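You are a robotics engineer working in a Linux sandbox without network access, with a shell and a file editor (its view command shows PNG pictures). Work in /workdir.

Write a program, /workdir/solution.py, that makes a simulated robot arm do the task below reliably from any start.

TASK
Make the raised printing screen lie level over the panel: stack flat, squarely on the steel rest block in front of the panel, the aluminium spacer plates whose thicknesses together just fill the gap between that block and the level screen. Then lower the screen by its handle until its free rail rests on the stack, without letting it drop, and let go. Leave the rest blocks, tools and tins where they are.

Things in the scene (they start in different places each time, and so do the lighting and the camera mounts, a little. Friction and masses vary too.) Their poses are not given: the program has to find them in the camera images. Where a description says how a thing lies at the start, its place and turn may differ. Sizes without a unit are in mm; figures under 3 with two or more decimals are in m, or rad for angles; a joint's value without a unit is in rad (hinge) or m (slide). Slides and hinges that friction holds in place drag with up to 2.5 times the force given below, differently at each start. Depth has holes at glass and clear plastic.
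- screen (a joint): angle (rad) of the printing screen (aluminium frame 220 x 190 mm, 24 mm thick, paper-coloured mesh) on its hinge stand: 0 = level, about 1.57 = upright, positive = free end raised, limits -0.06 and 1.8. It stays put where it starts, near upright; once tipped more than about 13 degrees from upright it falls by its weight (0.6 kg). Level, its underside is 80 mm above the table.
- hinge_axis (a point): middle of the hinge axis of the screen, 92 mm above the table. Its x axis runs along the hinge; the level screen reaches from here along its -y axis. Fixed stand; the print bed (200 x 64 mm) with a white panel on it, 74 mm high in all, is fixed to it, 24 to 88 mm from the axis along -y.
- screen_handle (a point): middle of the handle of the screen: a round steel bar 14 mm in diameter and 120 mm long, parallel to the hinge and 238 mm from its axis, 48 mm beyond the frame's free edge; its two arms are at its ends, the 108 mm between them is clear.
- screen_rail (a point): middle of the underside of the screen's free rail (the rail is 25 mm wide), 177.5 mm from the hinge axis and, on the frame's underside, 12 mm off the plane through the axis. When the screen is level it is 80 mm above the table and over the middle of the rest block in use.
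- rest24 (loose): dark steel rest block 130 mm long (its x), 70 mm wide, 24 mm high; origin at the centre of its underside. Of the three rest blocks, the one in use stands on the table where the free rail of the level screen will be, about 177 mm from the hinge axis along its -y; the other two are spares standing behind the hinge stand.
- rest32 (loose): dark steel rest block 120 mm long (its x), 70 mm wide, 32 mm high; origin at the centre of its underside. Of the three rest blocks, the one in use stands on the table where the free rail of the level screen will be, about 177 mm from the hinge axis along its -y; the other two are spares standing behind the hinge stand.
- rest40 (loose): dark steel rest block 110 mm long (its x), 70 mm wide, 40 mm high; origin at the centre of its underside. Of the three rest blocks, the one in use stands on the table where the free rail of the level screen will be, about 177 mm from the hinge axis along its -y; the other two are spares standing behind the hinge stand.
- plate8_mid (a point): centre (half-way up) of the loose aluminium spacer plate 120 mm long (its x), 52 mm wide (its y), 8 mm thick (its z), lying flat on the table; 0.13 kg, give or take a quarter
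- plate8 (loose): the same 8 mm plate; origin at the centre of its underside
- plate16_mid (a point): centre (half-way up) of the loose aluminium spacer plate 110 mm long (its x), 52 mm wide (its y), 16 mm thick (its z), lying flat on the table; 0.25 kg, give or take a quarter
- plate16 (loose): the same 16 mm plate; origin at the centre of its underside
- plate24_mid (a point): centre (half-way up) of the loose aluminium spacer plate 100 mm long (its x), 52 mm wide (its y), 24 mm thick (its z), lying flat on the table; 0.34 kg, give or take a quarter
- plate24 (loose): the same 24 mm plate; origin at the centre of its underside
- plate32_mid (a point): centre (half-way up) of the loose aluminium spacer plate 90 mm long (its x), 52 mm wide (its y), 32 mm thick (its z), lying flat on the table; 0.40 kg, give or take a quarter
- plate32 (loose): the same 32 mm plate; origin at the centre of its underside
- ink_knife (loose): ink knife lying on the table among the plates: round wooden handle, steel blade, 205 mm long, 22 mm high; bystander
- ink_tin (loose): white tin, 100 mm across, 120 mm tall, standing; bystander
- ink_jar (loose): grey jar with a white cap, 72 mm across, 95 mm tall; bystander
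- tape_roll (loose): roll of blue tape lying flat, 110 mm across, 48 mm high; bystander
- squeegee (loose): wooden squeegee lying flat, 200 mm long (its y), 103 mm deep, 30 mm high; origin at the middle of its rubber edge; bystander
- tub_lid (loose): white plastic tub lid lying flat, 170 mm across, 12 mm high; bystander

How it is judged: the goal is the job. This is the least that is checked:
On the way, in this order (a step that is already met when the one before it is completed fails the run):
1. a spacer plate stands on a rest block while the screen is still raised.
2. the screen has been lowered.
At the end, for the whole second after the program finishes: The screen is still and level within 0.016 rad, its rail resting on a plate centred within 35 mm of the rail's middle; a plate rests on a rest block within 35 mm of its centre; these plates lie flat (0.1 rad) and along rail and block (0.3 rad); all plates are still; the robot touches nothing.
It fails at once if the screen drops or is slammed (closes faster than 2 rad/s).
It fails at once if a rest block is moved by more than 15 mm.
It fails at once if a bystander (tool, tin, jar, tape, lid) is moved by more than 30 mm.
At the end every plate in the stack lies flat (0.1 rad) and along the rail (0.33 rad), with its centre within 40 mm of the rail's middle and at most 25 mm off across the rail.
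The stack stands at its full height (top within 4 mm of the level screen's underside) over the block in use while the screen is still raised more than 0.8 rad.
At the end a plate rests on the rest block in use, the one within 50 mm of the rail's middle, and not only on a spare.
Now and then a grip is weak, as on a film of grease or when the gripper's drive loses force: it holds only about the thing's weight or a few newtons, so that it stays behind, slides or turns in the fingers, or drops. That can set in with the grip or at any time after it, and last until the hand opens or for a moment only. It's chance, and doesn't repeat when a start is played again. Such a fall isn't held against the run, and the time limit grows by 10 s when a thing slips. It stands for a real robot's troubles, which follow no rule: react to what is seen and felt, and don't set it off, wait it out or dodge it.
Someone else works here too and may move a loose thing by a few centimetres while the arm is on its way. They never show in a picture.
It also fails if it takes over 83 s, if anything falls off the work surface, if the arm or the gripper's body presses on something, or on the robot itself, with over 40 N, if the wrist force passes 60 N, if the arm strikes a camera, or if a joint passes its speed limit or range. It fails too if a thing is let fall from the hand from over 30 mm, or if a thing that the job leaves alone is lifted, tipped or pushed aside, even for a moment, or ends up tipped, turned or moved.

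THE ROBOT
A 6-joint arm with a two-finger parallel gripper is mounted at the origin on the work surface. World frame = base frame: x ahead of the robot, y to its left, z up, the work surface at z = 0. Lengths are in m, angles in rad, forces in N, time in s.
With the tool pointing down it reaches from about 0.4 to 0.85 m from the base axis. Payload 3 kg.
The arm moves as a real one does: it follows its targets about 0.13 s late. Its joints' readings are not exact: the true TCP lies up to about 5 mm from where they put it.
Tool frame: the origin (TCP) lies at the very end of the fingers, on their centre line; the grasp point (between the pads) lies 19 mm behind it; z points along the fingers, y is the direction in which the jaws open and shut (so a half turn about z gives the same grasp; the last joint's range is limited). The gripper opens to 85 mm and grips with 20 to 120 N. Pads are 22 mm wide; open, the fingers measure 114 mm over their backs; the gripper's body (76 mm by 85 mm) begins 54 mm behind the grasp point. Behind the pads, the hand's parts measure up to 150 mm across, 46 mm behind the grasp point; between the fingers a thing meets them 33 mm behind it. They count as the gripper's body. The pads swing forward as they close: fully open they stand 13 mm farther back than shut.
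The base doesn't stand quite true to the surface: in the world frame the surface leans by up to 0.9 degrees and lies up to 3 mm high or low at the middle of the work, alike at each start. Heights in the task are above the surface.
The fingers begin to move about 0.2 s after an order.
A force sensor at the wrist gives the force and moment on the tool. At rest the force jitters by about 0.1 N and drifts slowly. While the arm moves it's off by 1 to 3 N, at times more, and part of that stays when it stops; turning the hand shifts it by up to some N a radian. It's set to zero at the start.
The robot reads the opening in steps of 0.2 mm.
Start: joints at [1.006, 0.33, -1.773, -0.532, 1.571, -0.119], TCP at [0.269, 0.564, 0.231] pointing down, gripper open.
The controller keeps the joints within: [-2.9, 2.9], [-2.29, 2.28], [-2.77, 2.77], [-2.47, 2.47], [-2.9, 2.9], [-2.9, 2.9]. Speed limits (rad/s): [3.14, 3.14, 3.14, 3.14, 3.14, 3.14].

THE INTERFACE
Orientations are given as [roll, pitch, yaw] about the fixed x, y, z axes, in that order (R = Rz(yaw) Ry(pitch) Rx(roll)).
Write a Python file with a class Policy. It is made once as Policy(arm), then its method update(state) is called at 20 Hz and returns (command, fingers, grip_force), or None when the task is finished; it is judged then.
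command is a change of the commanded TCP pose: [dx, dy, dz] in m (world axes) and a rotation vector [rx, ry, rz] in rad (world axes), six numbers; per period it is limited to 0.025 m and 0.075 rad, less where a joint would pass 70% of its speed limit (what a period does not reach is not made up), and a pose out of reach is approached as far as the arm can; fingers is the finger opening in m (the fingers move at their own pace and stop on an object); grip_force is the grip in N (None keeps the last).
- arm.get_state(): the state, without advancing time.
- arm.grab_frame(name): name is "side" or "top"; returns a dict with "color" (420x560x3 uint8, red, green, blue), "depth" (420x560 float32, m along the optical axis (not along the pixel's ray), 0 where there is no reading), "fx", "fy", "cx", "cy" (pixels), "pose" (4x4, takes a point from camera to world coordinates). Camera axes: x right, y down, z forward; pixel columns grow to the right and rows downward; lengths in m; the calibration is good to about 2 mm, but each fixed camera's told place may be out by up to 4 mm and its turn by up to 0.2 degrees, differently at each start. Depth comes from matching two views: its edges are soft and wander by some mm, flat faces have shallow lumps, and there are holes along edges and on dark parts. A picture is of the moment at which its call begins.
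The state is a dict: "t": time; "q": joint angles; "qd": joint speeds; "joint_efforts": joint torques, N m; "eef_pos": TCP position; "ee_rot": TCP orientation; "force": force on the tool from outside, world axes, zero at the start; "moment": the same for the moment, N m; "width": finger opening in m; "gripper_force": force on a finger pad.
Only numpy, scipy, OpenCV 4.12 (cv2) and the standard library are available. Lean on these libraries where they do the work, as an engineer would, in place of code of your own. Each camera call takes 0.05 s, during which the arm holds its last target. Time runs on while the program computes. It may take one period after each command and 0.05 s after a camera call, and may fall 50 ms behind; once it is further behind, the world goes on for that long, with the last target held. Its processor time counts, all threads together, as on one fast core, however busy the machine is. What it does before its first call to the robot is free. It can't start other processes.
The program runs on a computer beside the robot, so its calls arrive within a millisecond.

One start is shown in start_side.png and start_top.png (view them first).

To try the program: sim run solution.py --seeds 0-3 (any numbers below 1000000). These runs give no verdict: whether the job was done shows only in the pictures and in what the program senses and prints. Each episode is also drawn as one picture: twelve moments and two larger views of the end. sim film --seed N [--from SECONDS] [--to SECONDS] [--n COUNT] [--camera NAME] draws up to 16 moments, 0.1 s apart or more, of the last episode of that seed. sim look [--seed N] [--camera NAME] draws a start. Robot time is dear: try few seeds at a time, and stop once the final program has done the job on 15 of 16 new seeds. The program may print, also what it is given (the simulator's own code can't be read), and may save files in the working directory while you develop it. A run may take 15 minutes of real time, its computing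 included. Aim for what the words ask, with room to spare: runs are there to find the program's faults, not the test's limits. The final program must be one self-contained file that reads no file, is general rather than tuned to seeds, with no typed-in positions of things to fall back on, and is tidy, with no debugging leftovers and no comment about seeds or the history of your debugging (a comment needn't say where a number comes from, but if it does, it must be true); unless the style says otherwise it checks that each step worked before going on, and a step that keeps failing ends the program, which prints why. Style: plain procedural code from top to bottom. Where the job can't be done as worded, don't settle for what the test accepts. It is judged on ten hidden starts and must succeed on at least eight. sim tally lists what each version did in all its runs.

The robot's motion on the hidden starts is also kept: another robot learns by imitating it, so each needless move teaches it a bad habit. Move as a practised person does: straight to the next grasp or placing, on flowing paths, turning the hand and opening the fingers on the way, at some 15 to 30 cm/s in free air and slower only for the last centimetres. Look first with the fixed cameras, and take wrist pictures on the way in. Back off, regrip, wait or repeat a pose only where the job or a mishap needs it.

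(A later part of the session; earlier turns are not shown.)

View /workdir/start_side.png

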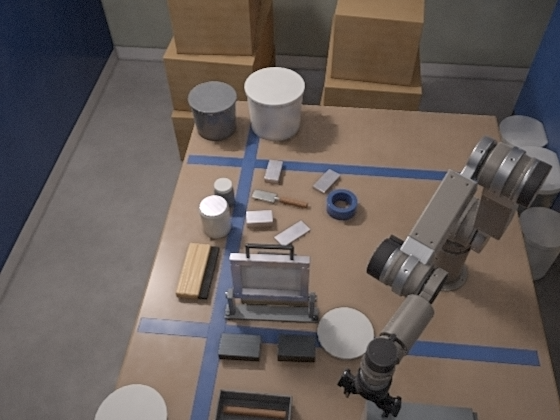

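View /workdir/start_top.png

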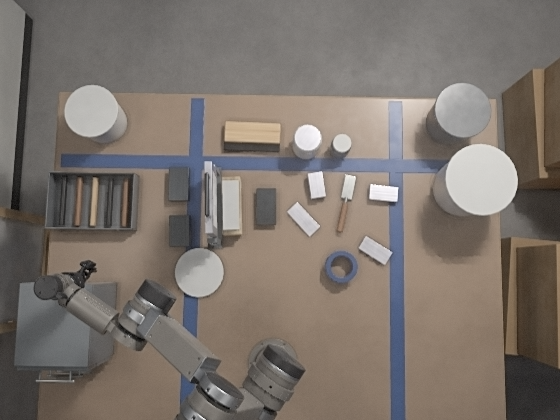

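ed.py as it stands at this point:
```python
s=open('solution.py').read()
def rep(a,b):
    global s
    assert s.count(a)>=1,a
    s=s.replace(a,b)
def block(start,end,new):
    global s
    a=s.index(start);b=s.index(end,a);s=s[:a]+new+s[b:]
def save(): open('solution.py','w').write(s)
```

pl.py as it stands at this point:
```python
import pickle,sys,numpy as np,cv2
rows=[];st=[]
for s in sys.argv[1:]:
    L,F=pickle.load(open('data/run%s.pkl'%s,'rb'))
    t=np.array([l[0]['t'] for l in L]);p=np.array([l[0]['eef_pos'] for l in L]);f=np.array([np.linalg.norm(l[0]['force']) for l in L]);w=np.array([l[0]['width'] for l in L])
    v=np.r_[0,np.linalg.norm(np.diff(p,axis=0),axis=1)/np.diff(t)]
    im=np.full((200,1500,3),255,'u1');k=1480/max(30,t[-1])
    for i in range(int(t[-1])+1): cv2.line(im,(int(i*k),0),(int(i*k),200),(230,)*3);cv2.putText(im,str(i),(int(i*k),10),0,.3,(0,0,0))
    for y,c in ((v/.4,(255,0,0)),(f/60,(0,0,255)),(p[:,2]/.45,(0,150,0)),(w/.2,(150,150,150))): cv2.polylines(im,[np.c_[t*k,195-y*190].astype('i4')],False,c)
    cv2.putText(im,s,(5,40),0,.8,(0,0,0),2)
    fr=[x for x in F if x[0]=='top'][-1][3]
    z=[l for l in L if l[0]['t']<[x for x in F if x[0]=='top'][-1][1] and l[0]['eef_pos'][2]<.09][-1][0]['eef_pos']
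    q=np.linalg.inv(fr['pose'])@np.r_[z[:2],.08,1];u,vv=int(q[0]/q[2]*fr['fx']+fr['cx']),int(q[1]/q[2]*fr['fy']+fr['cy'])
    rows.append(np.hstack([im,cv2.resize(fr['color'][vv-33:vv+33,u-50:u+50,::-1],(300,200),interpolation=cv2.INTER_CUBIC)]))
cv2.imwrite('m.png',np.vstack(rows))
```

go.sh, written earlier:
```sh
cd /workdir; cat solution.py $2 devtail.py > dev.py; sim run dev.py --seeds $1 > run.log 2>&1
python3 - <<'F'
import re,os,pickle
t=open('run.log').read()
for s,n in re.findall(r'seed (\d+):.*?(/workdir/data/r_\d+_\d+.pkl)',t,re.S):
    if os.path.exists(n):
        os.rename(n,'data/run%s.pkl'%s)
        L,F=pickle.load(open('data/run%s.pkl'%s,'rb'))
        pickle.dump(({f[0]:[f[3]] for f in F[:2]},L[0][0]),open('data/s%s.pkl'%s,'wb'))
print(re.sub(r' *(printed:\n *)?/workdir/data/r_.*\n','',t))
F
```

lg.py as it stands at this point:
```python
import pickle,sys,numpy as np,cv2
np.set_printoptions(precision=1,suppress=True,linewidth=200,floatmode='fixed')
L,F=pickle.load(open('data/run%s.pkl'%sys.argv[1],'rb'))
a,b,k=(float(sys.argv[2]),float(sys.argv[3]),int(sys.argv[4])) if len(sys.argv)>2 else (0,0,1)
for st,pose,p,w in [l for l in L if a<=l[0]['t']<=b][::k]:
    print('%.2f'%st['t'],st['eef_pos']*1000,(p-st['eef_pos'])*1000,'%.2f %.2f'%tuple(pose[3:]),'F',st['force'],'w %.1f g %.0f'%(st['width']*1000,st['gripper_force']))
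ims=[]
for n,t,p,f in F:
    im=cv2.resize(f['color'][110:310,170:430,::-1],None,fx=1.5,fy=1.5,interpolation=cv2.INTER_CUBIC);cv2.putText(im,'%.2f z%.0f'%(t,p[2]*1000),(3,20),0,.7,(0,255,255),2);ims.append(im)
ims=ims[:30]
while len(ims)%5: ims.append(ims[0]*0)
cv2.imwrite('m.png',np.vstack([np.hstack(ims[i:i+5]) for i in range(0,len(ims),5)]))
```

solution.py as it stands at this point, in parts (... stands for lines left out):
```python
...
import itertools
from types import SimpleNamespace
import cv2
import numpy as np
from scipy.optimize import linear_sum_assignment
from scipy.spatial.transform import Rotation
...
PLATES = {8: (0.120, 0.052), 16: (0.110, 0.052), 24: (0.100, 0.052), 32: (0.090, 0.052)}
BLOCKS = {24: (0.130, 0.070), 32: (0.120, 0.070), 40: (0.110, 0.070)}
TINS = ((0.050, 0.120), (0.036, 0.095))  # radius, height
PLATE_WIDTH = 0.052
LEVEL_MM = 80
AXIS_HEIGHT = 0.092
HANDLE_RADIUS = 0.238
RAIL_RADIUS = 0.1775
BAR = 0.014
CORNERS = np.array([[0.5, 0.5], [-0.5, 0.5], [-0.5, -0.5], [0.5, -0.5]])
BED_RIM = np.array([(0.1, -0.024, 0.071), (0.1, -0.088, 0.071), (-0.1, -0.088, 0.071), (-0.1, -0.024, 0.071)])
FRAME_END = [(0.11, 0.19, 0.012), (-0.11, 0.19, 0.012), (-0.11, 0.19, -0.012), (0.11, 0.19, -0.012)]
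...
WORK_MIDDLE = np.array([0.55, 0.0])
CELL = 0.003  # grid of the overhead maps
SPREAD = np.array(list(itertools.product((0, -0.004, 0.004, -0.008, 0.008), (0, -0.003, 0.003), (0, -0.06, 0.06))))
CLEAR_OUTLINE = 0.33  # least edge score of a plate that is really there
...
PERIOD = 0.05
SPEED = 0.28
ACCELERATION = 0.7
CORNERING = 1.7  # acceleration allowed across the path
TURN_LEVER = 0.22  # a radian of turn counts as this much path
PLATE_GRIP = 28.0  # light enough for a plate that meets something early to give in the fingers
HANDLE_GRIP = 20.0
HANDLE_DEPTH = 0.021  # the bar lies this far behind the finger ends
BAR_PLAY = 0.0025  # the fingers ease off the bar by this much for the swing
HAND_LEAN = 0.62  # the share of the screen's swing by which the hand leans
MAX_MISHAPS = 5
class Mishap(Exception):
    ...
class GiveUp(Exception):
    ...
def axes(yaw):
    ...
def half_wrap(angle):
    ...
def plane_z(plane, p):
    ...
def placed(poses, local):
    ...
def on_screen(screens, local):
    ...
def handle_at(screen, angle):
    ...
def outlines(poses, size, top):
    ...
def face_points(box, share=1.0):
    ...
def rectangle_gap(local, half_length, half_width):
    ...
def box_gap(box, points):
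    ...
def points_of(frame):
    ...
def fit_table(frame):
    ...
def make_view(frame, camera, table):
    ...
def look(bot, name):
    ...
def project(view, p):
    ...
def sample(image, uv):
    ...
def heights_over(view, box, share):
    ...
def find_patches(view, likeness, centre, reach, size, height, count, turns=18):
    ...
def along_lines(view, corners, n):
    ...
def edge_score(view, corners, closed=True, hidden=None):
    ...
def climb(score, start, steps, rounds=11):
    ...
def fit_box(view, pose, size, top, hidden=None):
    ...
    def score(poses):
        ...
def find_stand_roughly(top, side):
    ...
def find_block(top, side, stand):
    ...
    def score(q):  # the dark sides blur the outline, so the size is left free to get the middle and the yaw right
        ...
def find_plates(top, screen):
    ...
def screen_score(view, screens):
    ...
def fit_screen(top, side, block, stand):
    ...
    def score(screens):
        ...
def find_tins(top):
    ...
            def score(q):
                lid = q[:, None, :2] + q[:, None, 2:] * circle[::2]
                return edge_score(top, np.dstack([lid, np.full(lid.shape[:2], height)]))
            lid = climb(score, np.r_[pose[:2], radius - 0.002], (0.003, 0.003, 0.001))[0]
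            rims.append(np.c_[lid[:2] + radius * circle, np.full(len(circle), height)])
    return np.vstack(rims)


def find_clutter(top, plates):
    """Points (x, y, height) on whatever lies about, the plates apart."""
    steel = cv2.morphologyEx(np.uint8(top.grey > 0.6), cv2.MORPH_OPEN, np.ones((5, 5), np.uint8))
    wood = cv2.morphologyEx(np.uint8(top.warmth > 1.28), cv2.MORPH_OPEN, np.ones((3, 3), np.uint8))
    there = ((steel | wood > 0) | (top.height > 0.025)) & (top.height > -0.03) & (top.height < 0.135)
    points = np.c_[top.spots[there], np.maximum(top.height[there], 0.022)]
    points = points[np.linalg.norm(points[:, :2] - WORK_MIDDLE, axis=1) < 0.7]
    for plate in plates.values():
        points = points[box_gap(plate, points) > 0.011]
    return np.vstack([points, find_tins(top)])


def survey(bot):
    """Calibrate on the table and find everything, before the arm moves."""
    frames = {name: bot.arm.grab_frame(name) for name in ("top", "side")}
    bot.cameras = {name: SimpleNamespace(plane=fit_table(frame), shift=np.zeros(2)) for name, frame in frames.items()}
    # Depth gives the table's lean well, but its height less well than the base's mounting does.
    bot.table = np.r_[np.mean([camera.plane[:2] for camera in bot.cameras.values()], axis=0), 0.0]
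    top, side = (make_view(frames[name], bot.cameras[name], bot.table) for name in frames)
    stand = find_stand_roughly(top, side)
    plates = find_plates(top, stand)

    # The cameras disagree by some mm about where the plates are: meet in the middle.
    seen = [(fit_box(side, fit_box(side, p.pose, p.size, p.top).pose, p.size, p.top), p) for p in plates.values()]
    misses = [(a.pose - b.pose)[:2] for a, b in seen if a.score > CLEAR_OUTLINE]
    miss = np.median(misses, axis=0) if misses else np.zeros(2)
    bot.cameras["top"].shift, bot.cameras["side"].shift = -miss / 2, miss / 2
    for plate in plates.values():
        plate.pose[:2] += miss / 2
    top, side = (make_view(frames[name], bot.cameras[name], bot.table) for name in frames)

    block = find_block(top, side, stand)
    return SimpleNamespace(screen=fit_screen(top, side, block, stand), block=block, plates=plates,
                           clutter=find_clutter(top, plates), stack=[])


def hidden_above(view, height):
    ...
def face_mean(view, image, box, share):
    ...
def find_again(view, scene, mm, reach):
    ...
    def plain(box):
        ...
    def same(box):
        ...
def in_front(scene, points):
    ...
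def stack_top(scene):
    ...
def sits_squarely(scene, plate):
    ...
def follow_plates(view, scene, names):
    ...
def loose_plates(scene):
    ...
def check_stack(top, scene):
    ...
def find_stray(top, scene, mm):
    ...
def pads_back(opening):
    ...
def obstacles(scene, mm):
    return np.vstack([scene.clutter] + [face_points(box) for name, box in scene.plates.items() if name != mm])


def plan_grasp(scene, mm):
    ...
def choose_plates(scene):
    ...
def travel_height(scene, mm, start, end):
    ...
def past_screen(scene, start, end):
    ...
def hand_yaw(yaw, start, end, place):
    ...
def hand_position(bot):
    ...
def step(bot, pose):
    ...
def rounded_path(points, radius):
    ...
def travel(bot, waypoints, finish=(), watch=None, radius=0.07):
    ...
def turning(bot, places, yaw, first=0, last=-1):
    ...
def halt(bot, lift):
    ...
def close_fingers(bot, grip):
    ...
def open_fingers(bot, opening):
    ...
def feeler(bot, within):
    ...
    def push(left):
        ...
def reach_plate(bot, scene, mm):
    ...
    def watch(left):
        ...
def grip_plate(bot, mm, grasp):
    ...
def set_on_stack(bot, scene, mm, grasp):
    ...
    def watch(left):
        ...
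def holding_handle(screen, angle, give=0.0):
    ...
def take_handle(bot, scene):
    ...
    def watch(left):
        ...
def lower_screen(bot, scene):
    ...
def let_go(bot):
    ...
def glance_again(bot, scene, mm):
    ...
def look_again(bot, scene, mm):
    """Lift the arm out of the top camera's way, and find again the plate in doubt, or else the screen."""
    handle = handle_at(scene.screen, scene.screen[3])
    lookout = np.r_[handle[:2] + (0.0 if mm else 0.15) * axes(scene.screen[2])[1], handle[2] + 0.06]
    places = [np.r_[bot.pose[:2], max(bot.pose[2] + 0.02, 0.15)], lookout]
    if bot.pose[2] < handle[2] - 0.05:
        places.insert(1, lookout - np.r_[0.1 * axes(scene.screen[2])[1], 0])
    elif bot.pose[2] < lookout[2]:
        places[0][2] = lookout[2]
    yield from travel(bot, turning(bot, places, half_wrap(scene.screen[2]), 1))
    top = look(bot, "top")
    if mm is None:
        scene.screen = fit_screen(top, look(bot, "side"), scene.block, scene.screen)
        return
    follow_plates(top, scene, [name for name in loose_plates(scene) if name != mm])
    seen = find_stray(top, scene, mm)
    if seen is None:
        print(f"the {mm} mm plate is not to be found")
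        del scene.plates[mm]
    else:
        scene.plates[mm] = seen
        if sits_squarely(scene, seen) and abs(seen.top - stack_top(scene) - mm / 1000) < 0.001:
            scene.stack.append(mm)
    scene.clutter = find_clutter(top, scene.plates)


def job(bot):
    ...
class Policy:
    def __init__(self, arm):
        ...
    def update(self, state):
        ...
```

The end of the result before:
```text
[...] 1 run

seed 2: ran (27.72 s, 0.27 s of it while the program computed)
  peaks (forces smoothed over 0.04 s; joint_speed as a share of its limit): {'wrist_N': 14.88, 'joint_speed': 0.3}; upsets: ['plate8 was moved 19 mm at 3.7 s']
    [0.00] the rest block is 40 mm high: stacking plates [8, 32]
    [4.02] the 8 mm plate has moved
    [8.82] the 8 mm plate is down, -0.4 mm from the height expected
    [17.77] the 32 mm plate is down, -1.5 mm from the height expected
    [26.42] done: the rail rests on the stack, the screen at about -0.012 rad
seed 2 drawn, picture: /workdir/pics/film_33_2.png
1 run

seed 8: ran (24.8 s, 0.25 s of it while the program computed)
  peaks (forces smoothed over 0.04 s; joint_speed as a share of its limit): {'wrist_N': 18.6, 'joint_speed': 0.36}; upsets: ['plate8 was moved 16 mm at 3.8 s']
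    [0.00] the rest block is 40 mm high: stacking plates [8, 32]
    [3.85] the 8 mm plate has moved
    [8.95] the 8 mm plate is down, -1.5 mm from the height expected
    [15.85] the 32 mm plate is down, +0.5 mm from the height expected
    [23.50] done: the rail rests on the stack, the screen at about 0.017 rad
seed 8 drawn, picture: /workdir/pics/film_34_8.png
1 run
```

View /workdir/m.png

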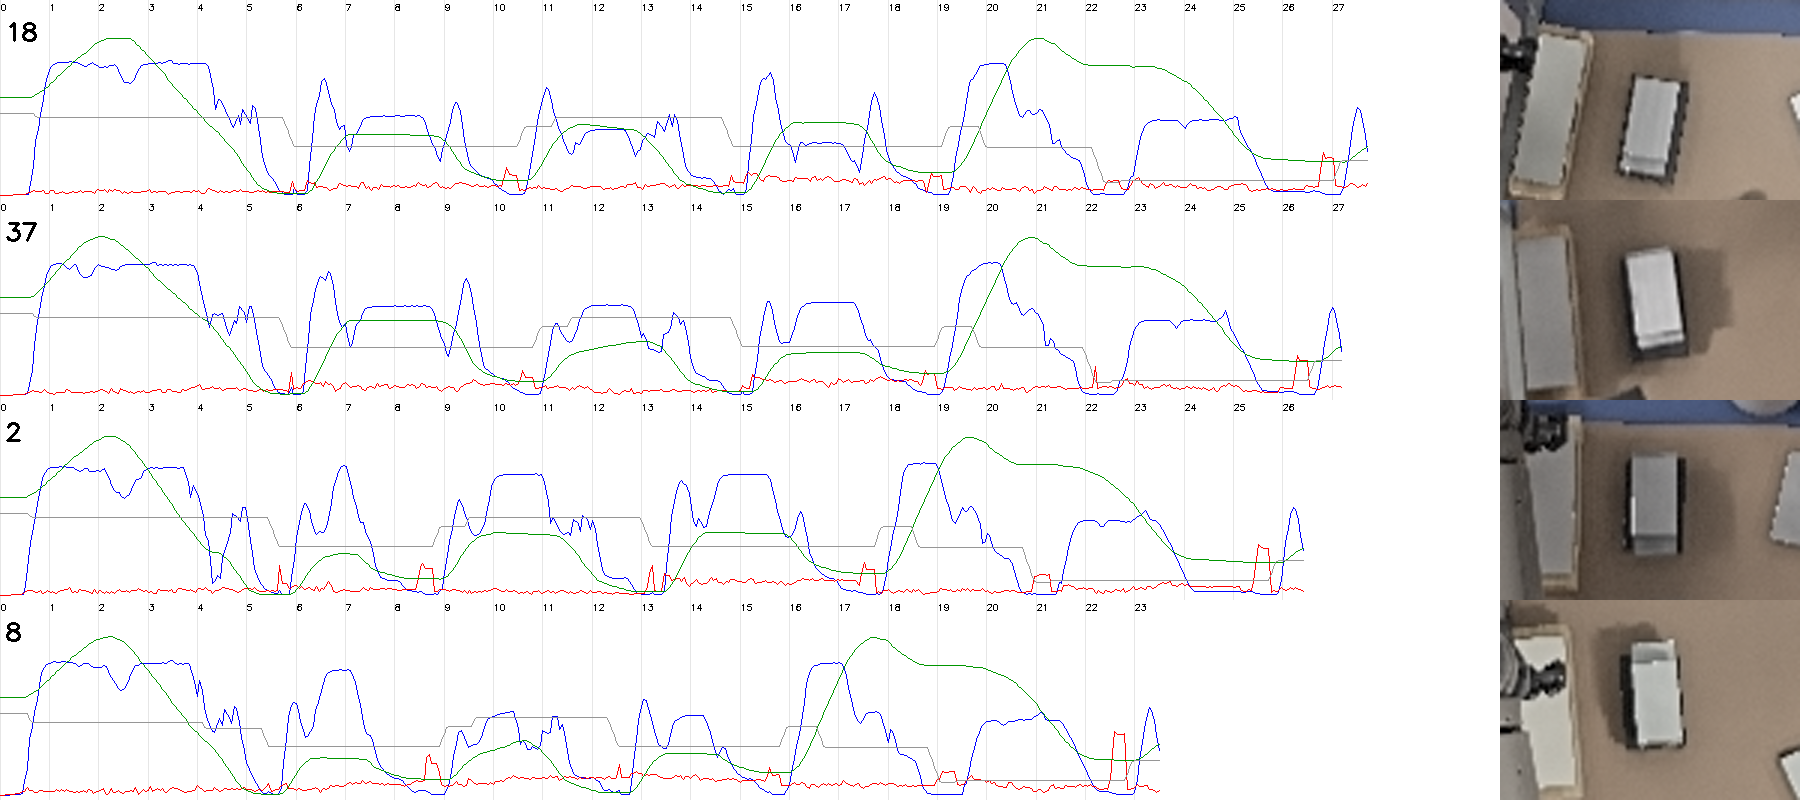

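```bash
cd /workdir; sim tally | tail -5; cat > drop.py <<'E'

_set=set_on_stack
_done=[]
def set_on_stack(bot,scene,mm,grasp):
    n=0
    for c,f,g in _set(bot,scene,mm,grasp):
        if len(scene.stack)==LEVEL and not _done and np.hypot(*(hand_position(bot)[:2]-scene.block.pose[:2]))<DIST:
            _done.append(1);n=2;print('test drop')
        if n: n-=1;f=0.06
        yield c,f,g
E
(cat drop.py; echo "LEVEL=0;DIST=0.22") > d1.py; (cat drop.py; echo "LEVEL=1;DIST=0.06") > d2.py;  (cat drop.py; echo "LEVEL=0;DIST=0.11") > d3.py
bash go.sh 7 d1.py; bash go.sh 9 d2.py; bash go.sh 6 d3.py
python3 - <<'E'
import pickle,cv2,numpy as np
rows=[]
for s in (7,9,6):
    L,F=pickle.load(open('data/run%d.pkl'%s,'rb'))
    r=[]
    for n,t,p,f in F:
        if n=='top' and p[2]>.22:
            im=cv2.resize(f['color'][130:290,200:420,::-1],None,fx=2.2,fy=2.2,interpolation=cv2.INTER_CUBIC);cv2.putText(im,'%d %.1f'%(s,t),(3,20),0,.7,(0,255,255),2);r.append(im)
    rows.append(np.hstack((r+[r[0]*0]*4)[:4]))
cv2.imwrite('m.png',np.vstack(rows))
E
```

View /workdir/m.png

```text
version 5, dev.py: 4 runs, on seeds 1-4; peak wrist force 17 N, highest fall 3 mm, largest shift of a thing to be left alone 0 mm
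version 6, dev.py: 4 runs, on seeds 5-8; peak wrist force 30 N, highest fall 0 mm, largest shift of a thing to be left alone 0 mm
version 7, dev.py: 2 runs, on seeds 18,37; peak wrist force 11 N, highest fall 0 mm, largest shift of a thing to be left alone 0 mm
version 8, dev.py: 2 runs, on seeds 2,8; peak wrist force 19 N, highest fall 0 mm, largest shift of a thing to be left alone 0 mm
The program as it stands hasn't run.
seed 7: ran (35.23 s, 0.42 s of it while the program computed)
  peaks (forces smoothed over 0.04 s; joint_speed as a share of its limit): {'wrist_N': 10.51, 'joint_speed': 0.45}
    [0.00] the rest block is 40 mm high: stacking plates [16, 24]
    [7.97] test drop
    [8.38] the 16 mm plate slipped out of the fingers
    [17.77] the 16 mm plate is down, +0.2 mm from the height expected
    [25.68] the 24 mm plate is down, -0.2 mm from the height expected
    [33.92] done: the rail rests on the stack, the screen at about 0.002 rad
seed 7 drawn, picture: /workdir/pics/film_35_7.png
1 run

seed 9: ran (26.67 s, 0.32 s of it while the program computed)
  peaks (forces smoothed over 0.04 s; joint_speed as a share of its limit): {'wrist_N': 12.24, 'joint_speed': 0.37}; upsets: ['plate8 was moved 22 mm at 4.4 s']
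    [0.00] the rest block is 24 mm high: stacking plates [24, 32]
    [4.62] the 8 mm plate has moved
    [9.52] test drop
    [9.77] the 24 mm plate is down, -0.1 mm from the height expected
    [16.82] the 32 mm plate is down, -0.4 mm from the height expected
    [25.37] done: the rail rests on the stack, the screen at about -0.011 rad
seed 9 drawn, picture: /workdir/pics/film_36_9.png
1 run

seed 6: ran (34.71 s, 0.56 s of it while the program computed)
  peaks (forces smoothed over 0.04 s; joint_speed as a share of its limit): {'wrist_N': 8.85, 'joint_speed': 0.33}
    [0.00] the rest block is 40 mm high: stacking plates [16, 24]
    [8.94] test drop
    [9.39] the 16 mm plate slipped out of the fingers
    [11.49] there is no room for the fingers beside the 16 mm plate
    [18.16] the 16 mm plate is down, +0.6 mm from the height expected
    [25.41] the 24 mm plate is down, +0.2 mm from the height expected
    [33.41] done: the rail rests on the stack, the screen at about 0.009 rad
seed 6 drawn, picture: /workdir/pics/film_37_6.png
1 run
```

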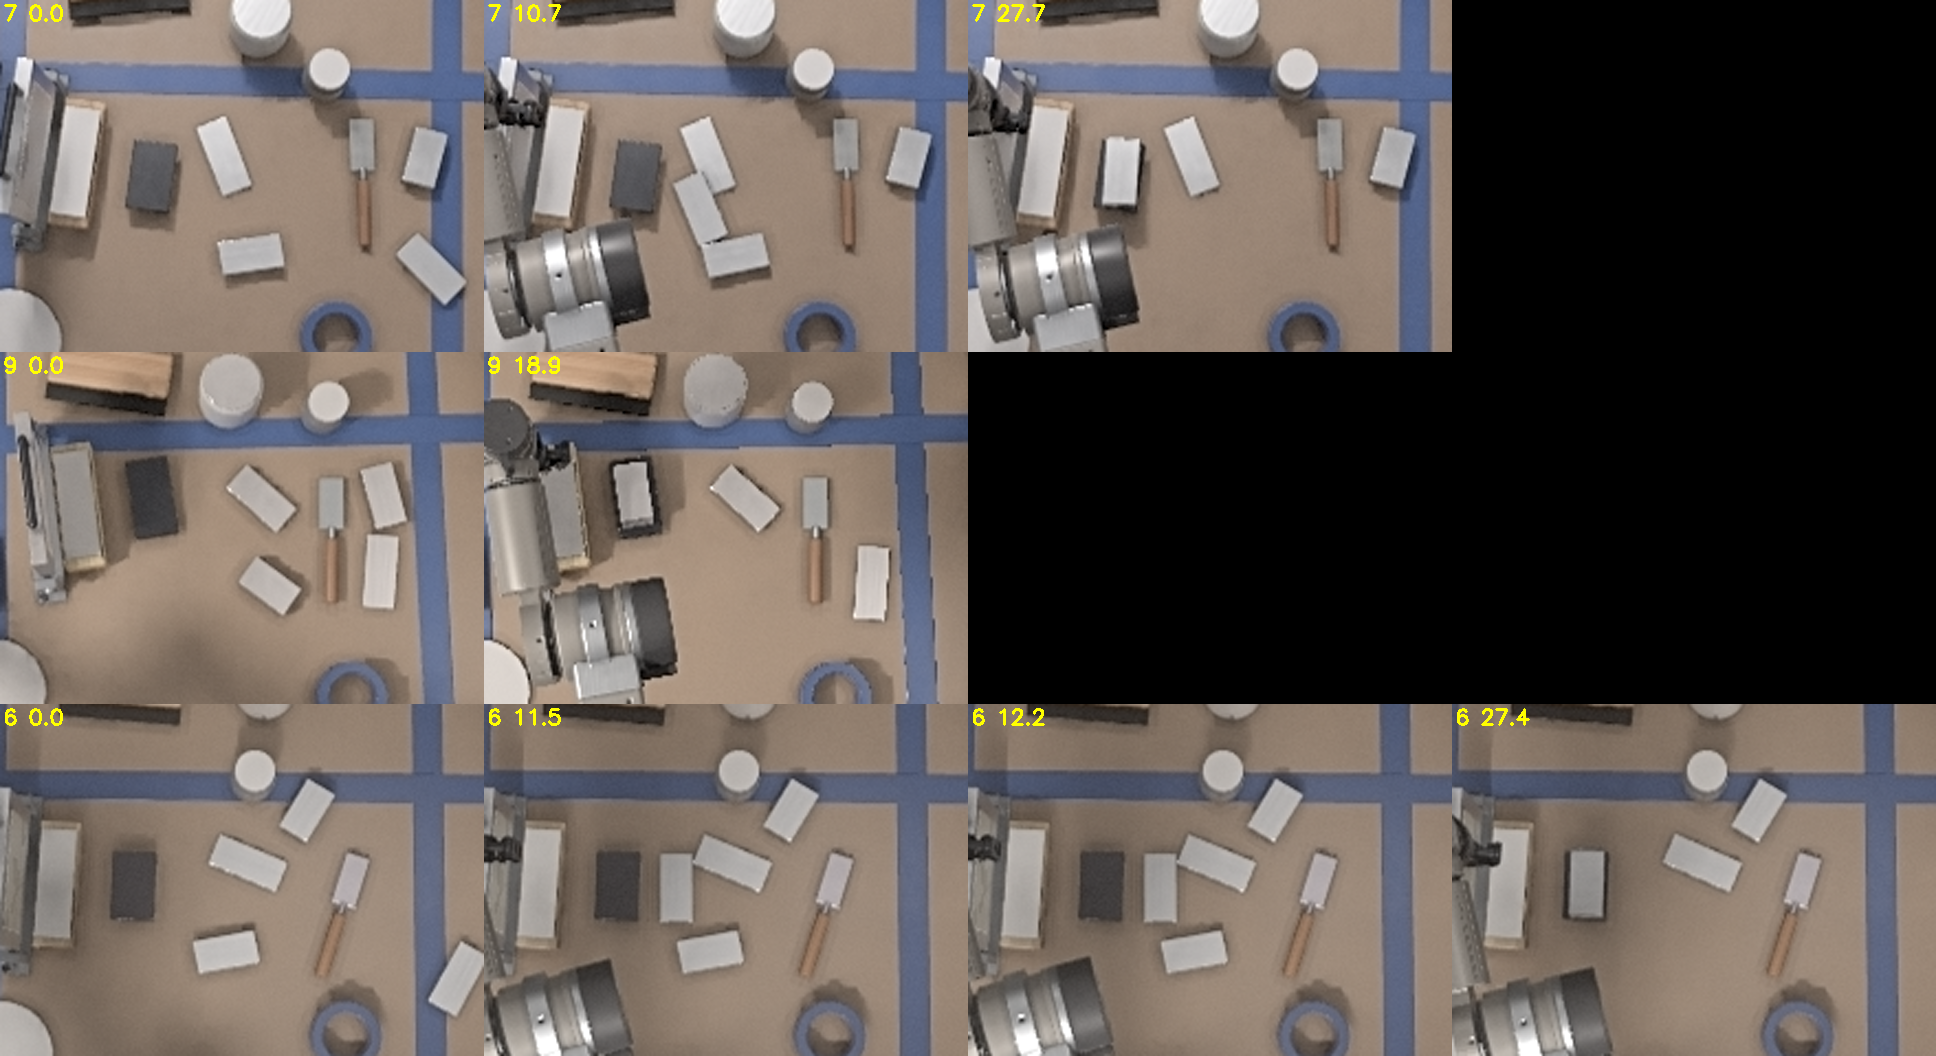

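```bash
cd /workdir; python3 - <<'E'
from ed import *
rep('''def find_clutter(top, plates):
    """Points (x, y, height) on whatever lies about, the plates apart."""''','''def find_clutter(top, boxes):
    """Points (x, y, height) on whatever lies about, apart from the boxes whose outlines are known."""''')
rep("""    for plate in plates.values():
        points = points[box_gap(plate, points) > 0.011]""","""    for box in boxes:
        points = points[box_gap(box, points) > 0.011]""")
rep("find_clutter(top, plates)","find_clutter(top, [block, *plates.values()])")
rep("find_clutter(top, scene.plates)","find_clutter(top, [scene.block, *scene.plates.values()])")
rep("""    return np.vstack([scene.clutter] + [face_points(box) for name, box in scene.plates.items() if name != mm])""",
'''    """Points (x, y, height) on everything but one plate."""
    boxes = [scene.block] + [box for name, box in scene.plates.items() if name != mm]
    return np.vstack([scene.clutter] + [face_points(box) for box in boxes])''')
save()
E
sed -i 's/len(scene.stack)==LEVEL and/len(scene.stack)==LEVEL and mm not in scene.stack and/' drop.py
(cat drop.py; echo "LEVEL=1;DIST=0.05") > d2.py;  (cat drop.py; echo "LEVEL=0;DIST=0.075") > d3.py; (cat drop.py; echo "LEVEL=1;DIST=0.085") > d1.py
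bash go.sh 9 d2.py; bash go.sh 5 d3.py; bash go.sh 1 d1.py
cat > tops.py <<'E'
import pickle,cv2,numpy as np,sys
rows=[]
for s in sys.argv[1:]:
    L,F=pickle.load(open('data/run%s.pkl'%s,'rb'))
    r=[]
    for n,t,p,f in F:
        if n=='top' and p[2]>.22:
            im=cv2.resize(f['color'][150:260,220:370,::-1],None,fx=3.2,fy=3.2,interpolation=cv2.INTER_CUBIC);cv2.putText(im,'%s %.1f'%(s,t),(3,20),0,.7,(0,255,255),2);r.append(im)
    rows.append(np.hstack((r+[r[0]*0]*4)[:4]))
cv2.imwrite('m.png',np.vstack(rows))
E
python3 tops.py 9 5 1
```

View /workdir/m.png

```text
seed 9: ran (32.96 s, 0.41 s of it while the program computed)
  peaks (forces smoothed over 0.04 s; joint_speed as a share of its limit): {'wrist_N': 41.27, 'joint_speed': 0.37}; upsets: ['plate8 was moved 22 mm at 4.4 s']
    [0.00] the rest block is 24 mm high: stacking plates [24, 32]
    [4.62] the 8 mm plate has moved
    [9.78] the 24 mm plate is down, -0.1 mm from the height expected
    [15.18] test drop
    [15.62] the 32 mm plate slipped out of the fingers
    [23.11] the 32 mm plate is down, +1.1 mm from the height expected
    [31.66] done: the rail rests on the stack, the screen at about -0.011 rad
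seed 9 drawn, picture: /workdir/pics/film_38_9.png
1 run

seed 5: ran (29.27 s, 0.42 s of it while the program computed)
  peaks (forces smoothed over 0.04 s; joint_speed as a share of its limit): {'wrist_N': 10.5, 'joint_speed': 0.32}
    [0.00] the rest block is 32 mm high: stacking plates [16, 32]
    [8.68] test drop
    [9.12] the 16 mm plate slipped out of the fingers
    [20.27] the 32 mm plate is down, -1.0 mm from the height expected
    [27.97] done: the rail rests on the stack, the screen at about 0.023 rad
seed 5 drawn, picture: /workdir/pics/film_39_5.png
1 run

seed 1: ran (21.3 s, 0.7 s of it while the program computed)
  peaks (forces smoothed over 0.04 s; joint_speed as a share of its limit): {'wrist_N': 8.93, 'joint_speed': 0.3}
    [0.00] the rest block is 24 mm high: stacking plates [24, 32]
    [10.26] the 24 mm plate is down, +0.2 mm from the height expected
    [14.86] test drop
    [15.31] the 32 mm plate slipped out of the fingers
    [17.36] there is no room for the fingers beside the 32 mm plate
    [17.98] there is no room for the fingers beside the 32 mm plate
    [18.60] there is no room for the fingers beside the 32 mm plate
    [19.23] there is no room for the fingers beside the 32 mm plate
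    [19.85] there is no room for the fingers beside the 32 mm plate
    [19.85] stopping: too many steps have failed
seed 1 drawn, picture: /workdir/pics/film_40_1.png
1 run
```

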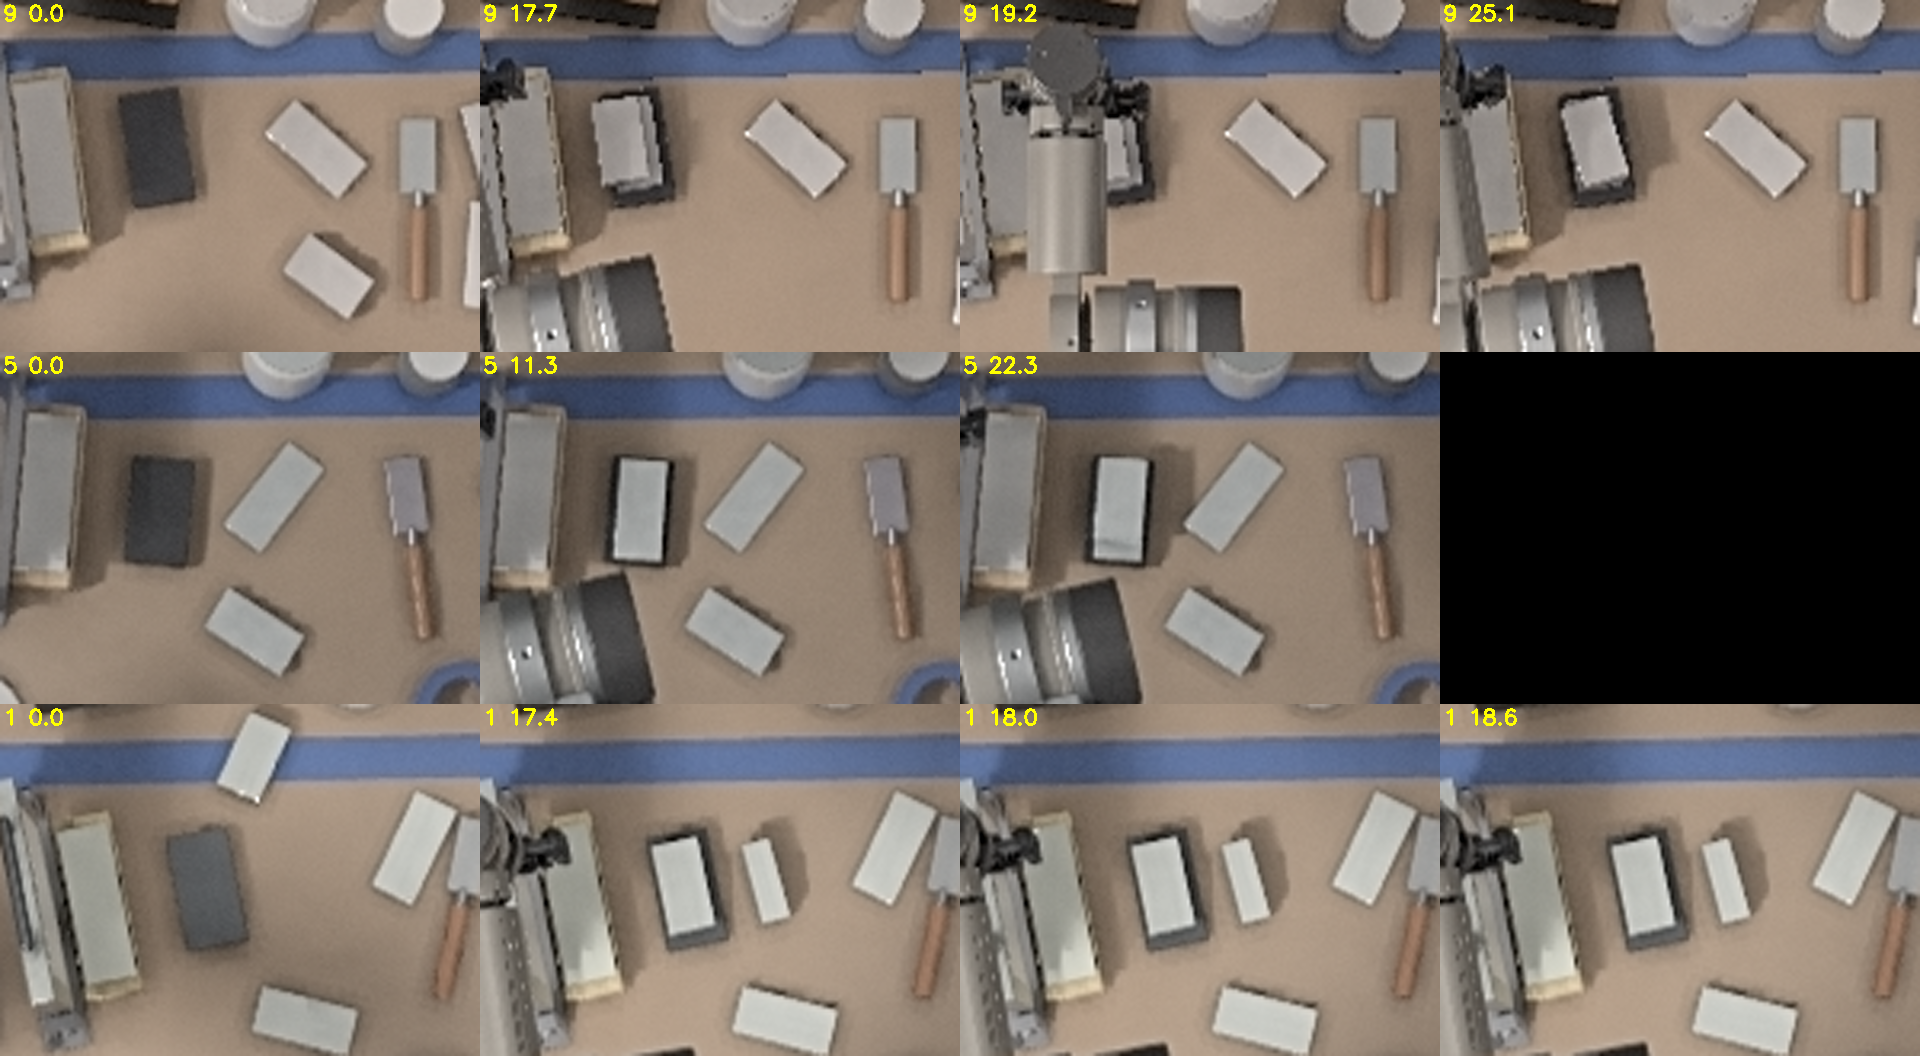

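```bash
cd /workdir; python3 lg.py 9 15.2 16.1 1; python3 lg.py 9 19.8 23.2 1 | awk 'NR%2'; python3 pl.py 9
```

View /workdir/m.png

```text
15.22 [578.2   1.4 100.0] [13.9 24.4 -9.0] 0.15 0.00 F [-1.3 -0.8 -4.2] w 51.6 g 30
15.28 [583.2   7.8  99.0] [ 11.2  21.0 -12.0] 0.14 0.00 F [-0.3 -0.6 -4.2] w 51.6 g 30
15.32 [587.5  13.1  97.4] [  8.5  17.7 -15.2] 0.13 0.00 F [-0.8 -1.0 -4.3] w 51.6 g 30
15.38 [590.9  17.6  94.6] [  6.0  14.3 -18.3] 0.13 0.00 F [-0.5 -0.7 -3.5] w 51.6 g 30
15.43 [592.8  21.1  90.3] [  4.3  11.0 -18.4] 0.13 0.00 F [-0.5 -0.7  0.3] w 57.3 g 0
15.47 [594.1  23.8  85.2] [  3.0   8.3 -15.8] 0.13 0.00 F [-1.4 -1.2 -0.8] w 60.0 g 0
15.53 [595.6  25.9  80.5] [  1.5   6.2 -12.7] 0.13 0.00 F [-0.9 -0.9 -0.7] w 54.1 g 0
15.57 [596.5  27.7  76.3] [0.6 4.4 4.0] 0.13 0.00 F [-17.4  13.2  48.9] w 46.8 g 29
15.62 [600.4  29.5  77.3] [-3.3  2.6  3.9] 0.13 0.00 F [-6.1 -0.7 42.3] w 40.7 g 32
15.68 [600.9  29.7  77.6] [-3.8  2.4  6.2] 0.13 0.00 F [-6.6 -2.5 27.6] w 40.1 g 28
15.72 [600.3  29.6  78.4] [-3.3  2.6  9.8] 0.13 0.00 F [ 0.7 -5.1 14.7] w 34.6 g 16
15.78 [599.1  29.6  79.3] [-2.0  2.5 15.0] 0.13 0.00 F [-0.5 -4.9  4.9] w 26.7 g 8
15.82 [597.9  29.8  80.8] [-0.8  2.4 21.4] 0.13 0.00 F [-1.2 -1.6 -0.3] w 18.7 g 0
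15.88 [597.0  30.1  84.1] [ 0.1  2.0 27.7] 0.13 0.00 F [-1.0 -2.0 -1.1] w 24.4 g 0
15.93 [597.0  30.6  89.7] [ 0.1  1.8 33.5] 0.13 0.00 F [-1.1 -1.2 -0.5] w 31.9 g 0
15.97 [597.2  30.8  97.1] [-0.4  2.6 39.2] 0.13 0.00 F [-0.7 -1.0 -1.0] w 39.3 g 0
16.02 [597.4  30.9 105.8] [-0.8  4.4 44.3] 0.12 0.00 F [-1.2 -1.2 -0.8] w 46.8 g 0
16.07 [597.4  31.3 116.2] [-1.2  6.4 47.7] 0.12 0.00 F [-1.5 -1.1 -0.5] w 54.2 g 0
19.86 [599.9  43.0 106.2] [ -1.3   0.1 -30.2] -0.07 0.00 F [-1.6 -0.2 -0.0] w 81.9 g 0
19.96 [600.2  43.0  91.9] [ -1.6   0.1 -21.3] -0.07 0.00 F [-2.3 -1.5 -0.3] w 81.9 g 0
20.06 [600.0  43.0  80.6] [ -1.3   0.2 -13.0] -0.07 0.00 F [-0.9 -1.3 -0.9] w 81.9 g 0
20.16 [599.7  43.1  74.0] [-1.0  0.1 -9.4] -0.07 0.00 F [-1.0 -1.3 -0.5] w 81.9 g 0
20.26 [599.4  43.1  69.3] [-0.7  0.1 -7.8] -0.07 0.00 F [-1.3 -1.5 -0.5] w 81.9 g 0
20.36 [599.2  43.1  65.5] [-0.6  0.1 -7.0] -0.07 0.00 F [-1.5 -1.0 -0.4] w 81.9 g 0
20.46 [599.0  43.1  62.0] [-0.4  0.1 -6.4] -0.07 0.00 F [-1.1 -1.3  0.2] w 81.9 g 0
20.56 [598.9  43.1  58.7] [-0.2  0.1 -5.9] -0.07 0.00 F [-1.7 -1.4 -0.1] w 81.9 g 0
20.66 [598.8  43.1  55.6] [-0.2  0.1 -3.5] -0.07 0.00 F [-1.3 -1.3  0.1] w 81.9 g 0
20.76 [598.8  43.1  53.4] [-0.1  0.1 -1.3] -0.07 0.00 F [-1.5 -1.4 -0.1] w 81.9 g 0
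20.86 [598.8  43.1  52.8] [-0.1  0.1 -0.7] -0.07 0.00 F [-1.5 -1.1  0.0] w 81.9 g 0
20.96 [598.8  43.1  52.7] [-0.1  0.1 -0.6] -0.07 0.00 F [-1.5 -1.7  0.0] w 69.5 g 0
21.06 [598.9  43.1  52.8] [-0.2  0.0 -0.7] -0.07 0.00 F [-3.4 -3.8  7.6] w 55.2 g 6
21.16 [599.2  43.1  53.1] [-0.5  0.0 -0.1] -0.07 0.00 F [-3.1 -0.9  8.9] w 54.4 g 26
21.26 [599.2  43.1  53.1] [-0.5  0.1  6.9] -0.07 0.00 F [-3.0 -0.9  9.0] w 54.4 g 26
21.36 [599.1  43.1  53.7] [-0.4  0.1 20.3] -0.07 0.00 F [-1.0 -1.7 -5.1] w 54.2 g 29
21.46 [597.6  43.1  60.8] [ 1.0 -0.7 27.3] -0.06 0.00 F [-2.0 -1.4 -4.9] w 54.2 g 29
21.56 [596.5  43.2  73.5] [ 1.7 -3.2 22.3] -0.02 0.00 F [-2.0 -1.9 -4.2] w 54.2 g 29
21.66 [595.2  42.6  84.0] [ 2.5 -6.3 12.7] 0.05 0.00 F [-2.0 -0.6 -3.6] w 54.2 g 29
21.76 [594.7  40.0  89.8] [ 2.6 -6.5  1.2] 0.10 0.00 F [-1.8 -1.1 -3.5] w 54.2 g 29
21.86 [595.0  36.8  90.8] [  2.1  -4.6 -11.5] 0.12 0.00 F [-0.9 -1.6 -3.1] w 54.2 g 29
21.96 [596.7  34.4  87.9] [  0.4  -2.3 -17.5] 0.13 0.00 F [-0.1 -1.6 -2.1] w 54.2 g 29
22.06 [597.0  33.2  78.6] [  0.1  -1.1 -11.6] 0.13 0.00 F [-1.3 -1.7 -4.4] w 54.2 g 29
22.16 [596.9  32.7  71.4] [ 0.2 -0.6 -7.4] 0.13 0.00 F [-1.1 -1.3 -4.4] w 54.2 g 29
22.26 [597.0  32.4  67.3] [ 0.0 -0.3 -6.3] 0.13 0.00 F [-1.4 -0.9 -4.7] w 54.2 g 29
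22.36 [597.1  32.3  64.0] [-0.0 -0.2 -6.0] 0.13 0.00 F [-1.0 -1.4 -3.9] w 54.2 g 29
22.46 [597.2  32.2  60.9] [-0.1 -0.1 -5.9] 0.13 0.00 F [-1.0 -1.5 -4.0] w 54.2 g 29
22.56 [597.2  32.2  57.9] [-0.1 -0.1 -4.8] 0.13 0.00 F [-0.8 -1.1 -4.4] w 54.2 g 29
22.66 [597.1  32.2  55.1] [-0.1 -0.1 -2.9] 0.13 0.00 F [-1.4 -1.4 -4.5] w 54.2 g 29
22.76 [597.2  32.2  53.5] [-0.1 -0.1 -2.1] 0.13 0.00 F [-1.0 -1.6 -3.6] w 54.2 g 29
22.86 [597.6  32.1  53.3] [-0.6 -0.0  0.7] 0.13 0.00 F [-3.3 -1.3  7.3] w 54.2 g 30
22.96 [597.6  32.1  53.3] [-0.6 -0.0  0.7] 0.13 0.00 F [-3.0 -1.3  5.5] w 54.2 g 29
23.06 [597.7  32.1  53.3] [-0.6 -0.0  0.6] 0.13 0.00 F [-3.0 -1.4  5.7] w 54.2 g 29
23.16 [597.6  32.1  53.3] [-0.5 -0.0  4.2] 0.13 0.00 F [-1.5 -1.5 -0.8] w 67.2 g 0
```

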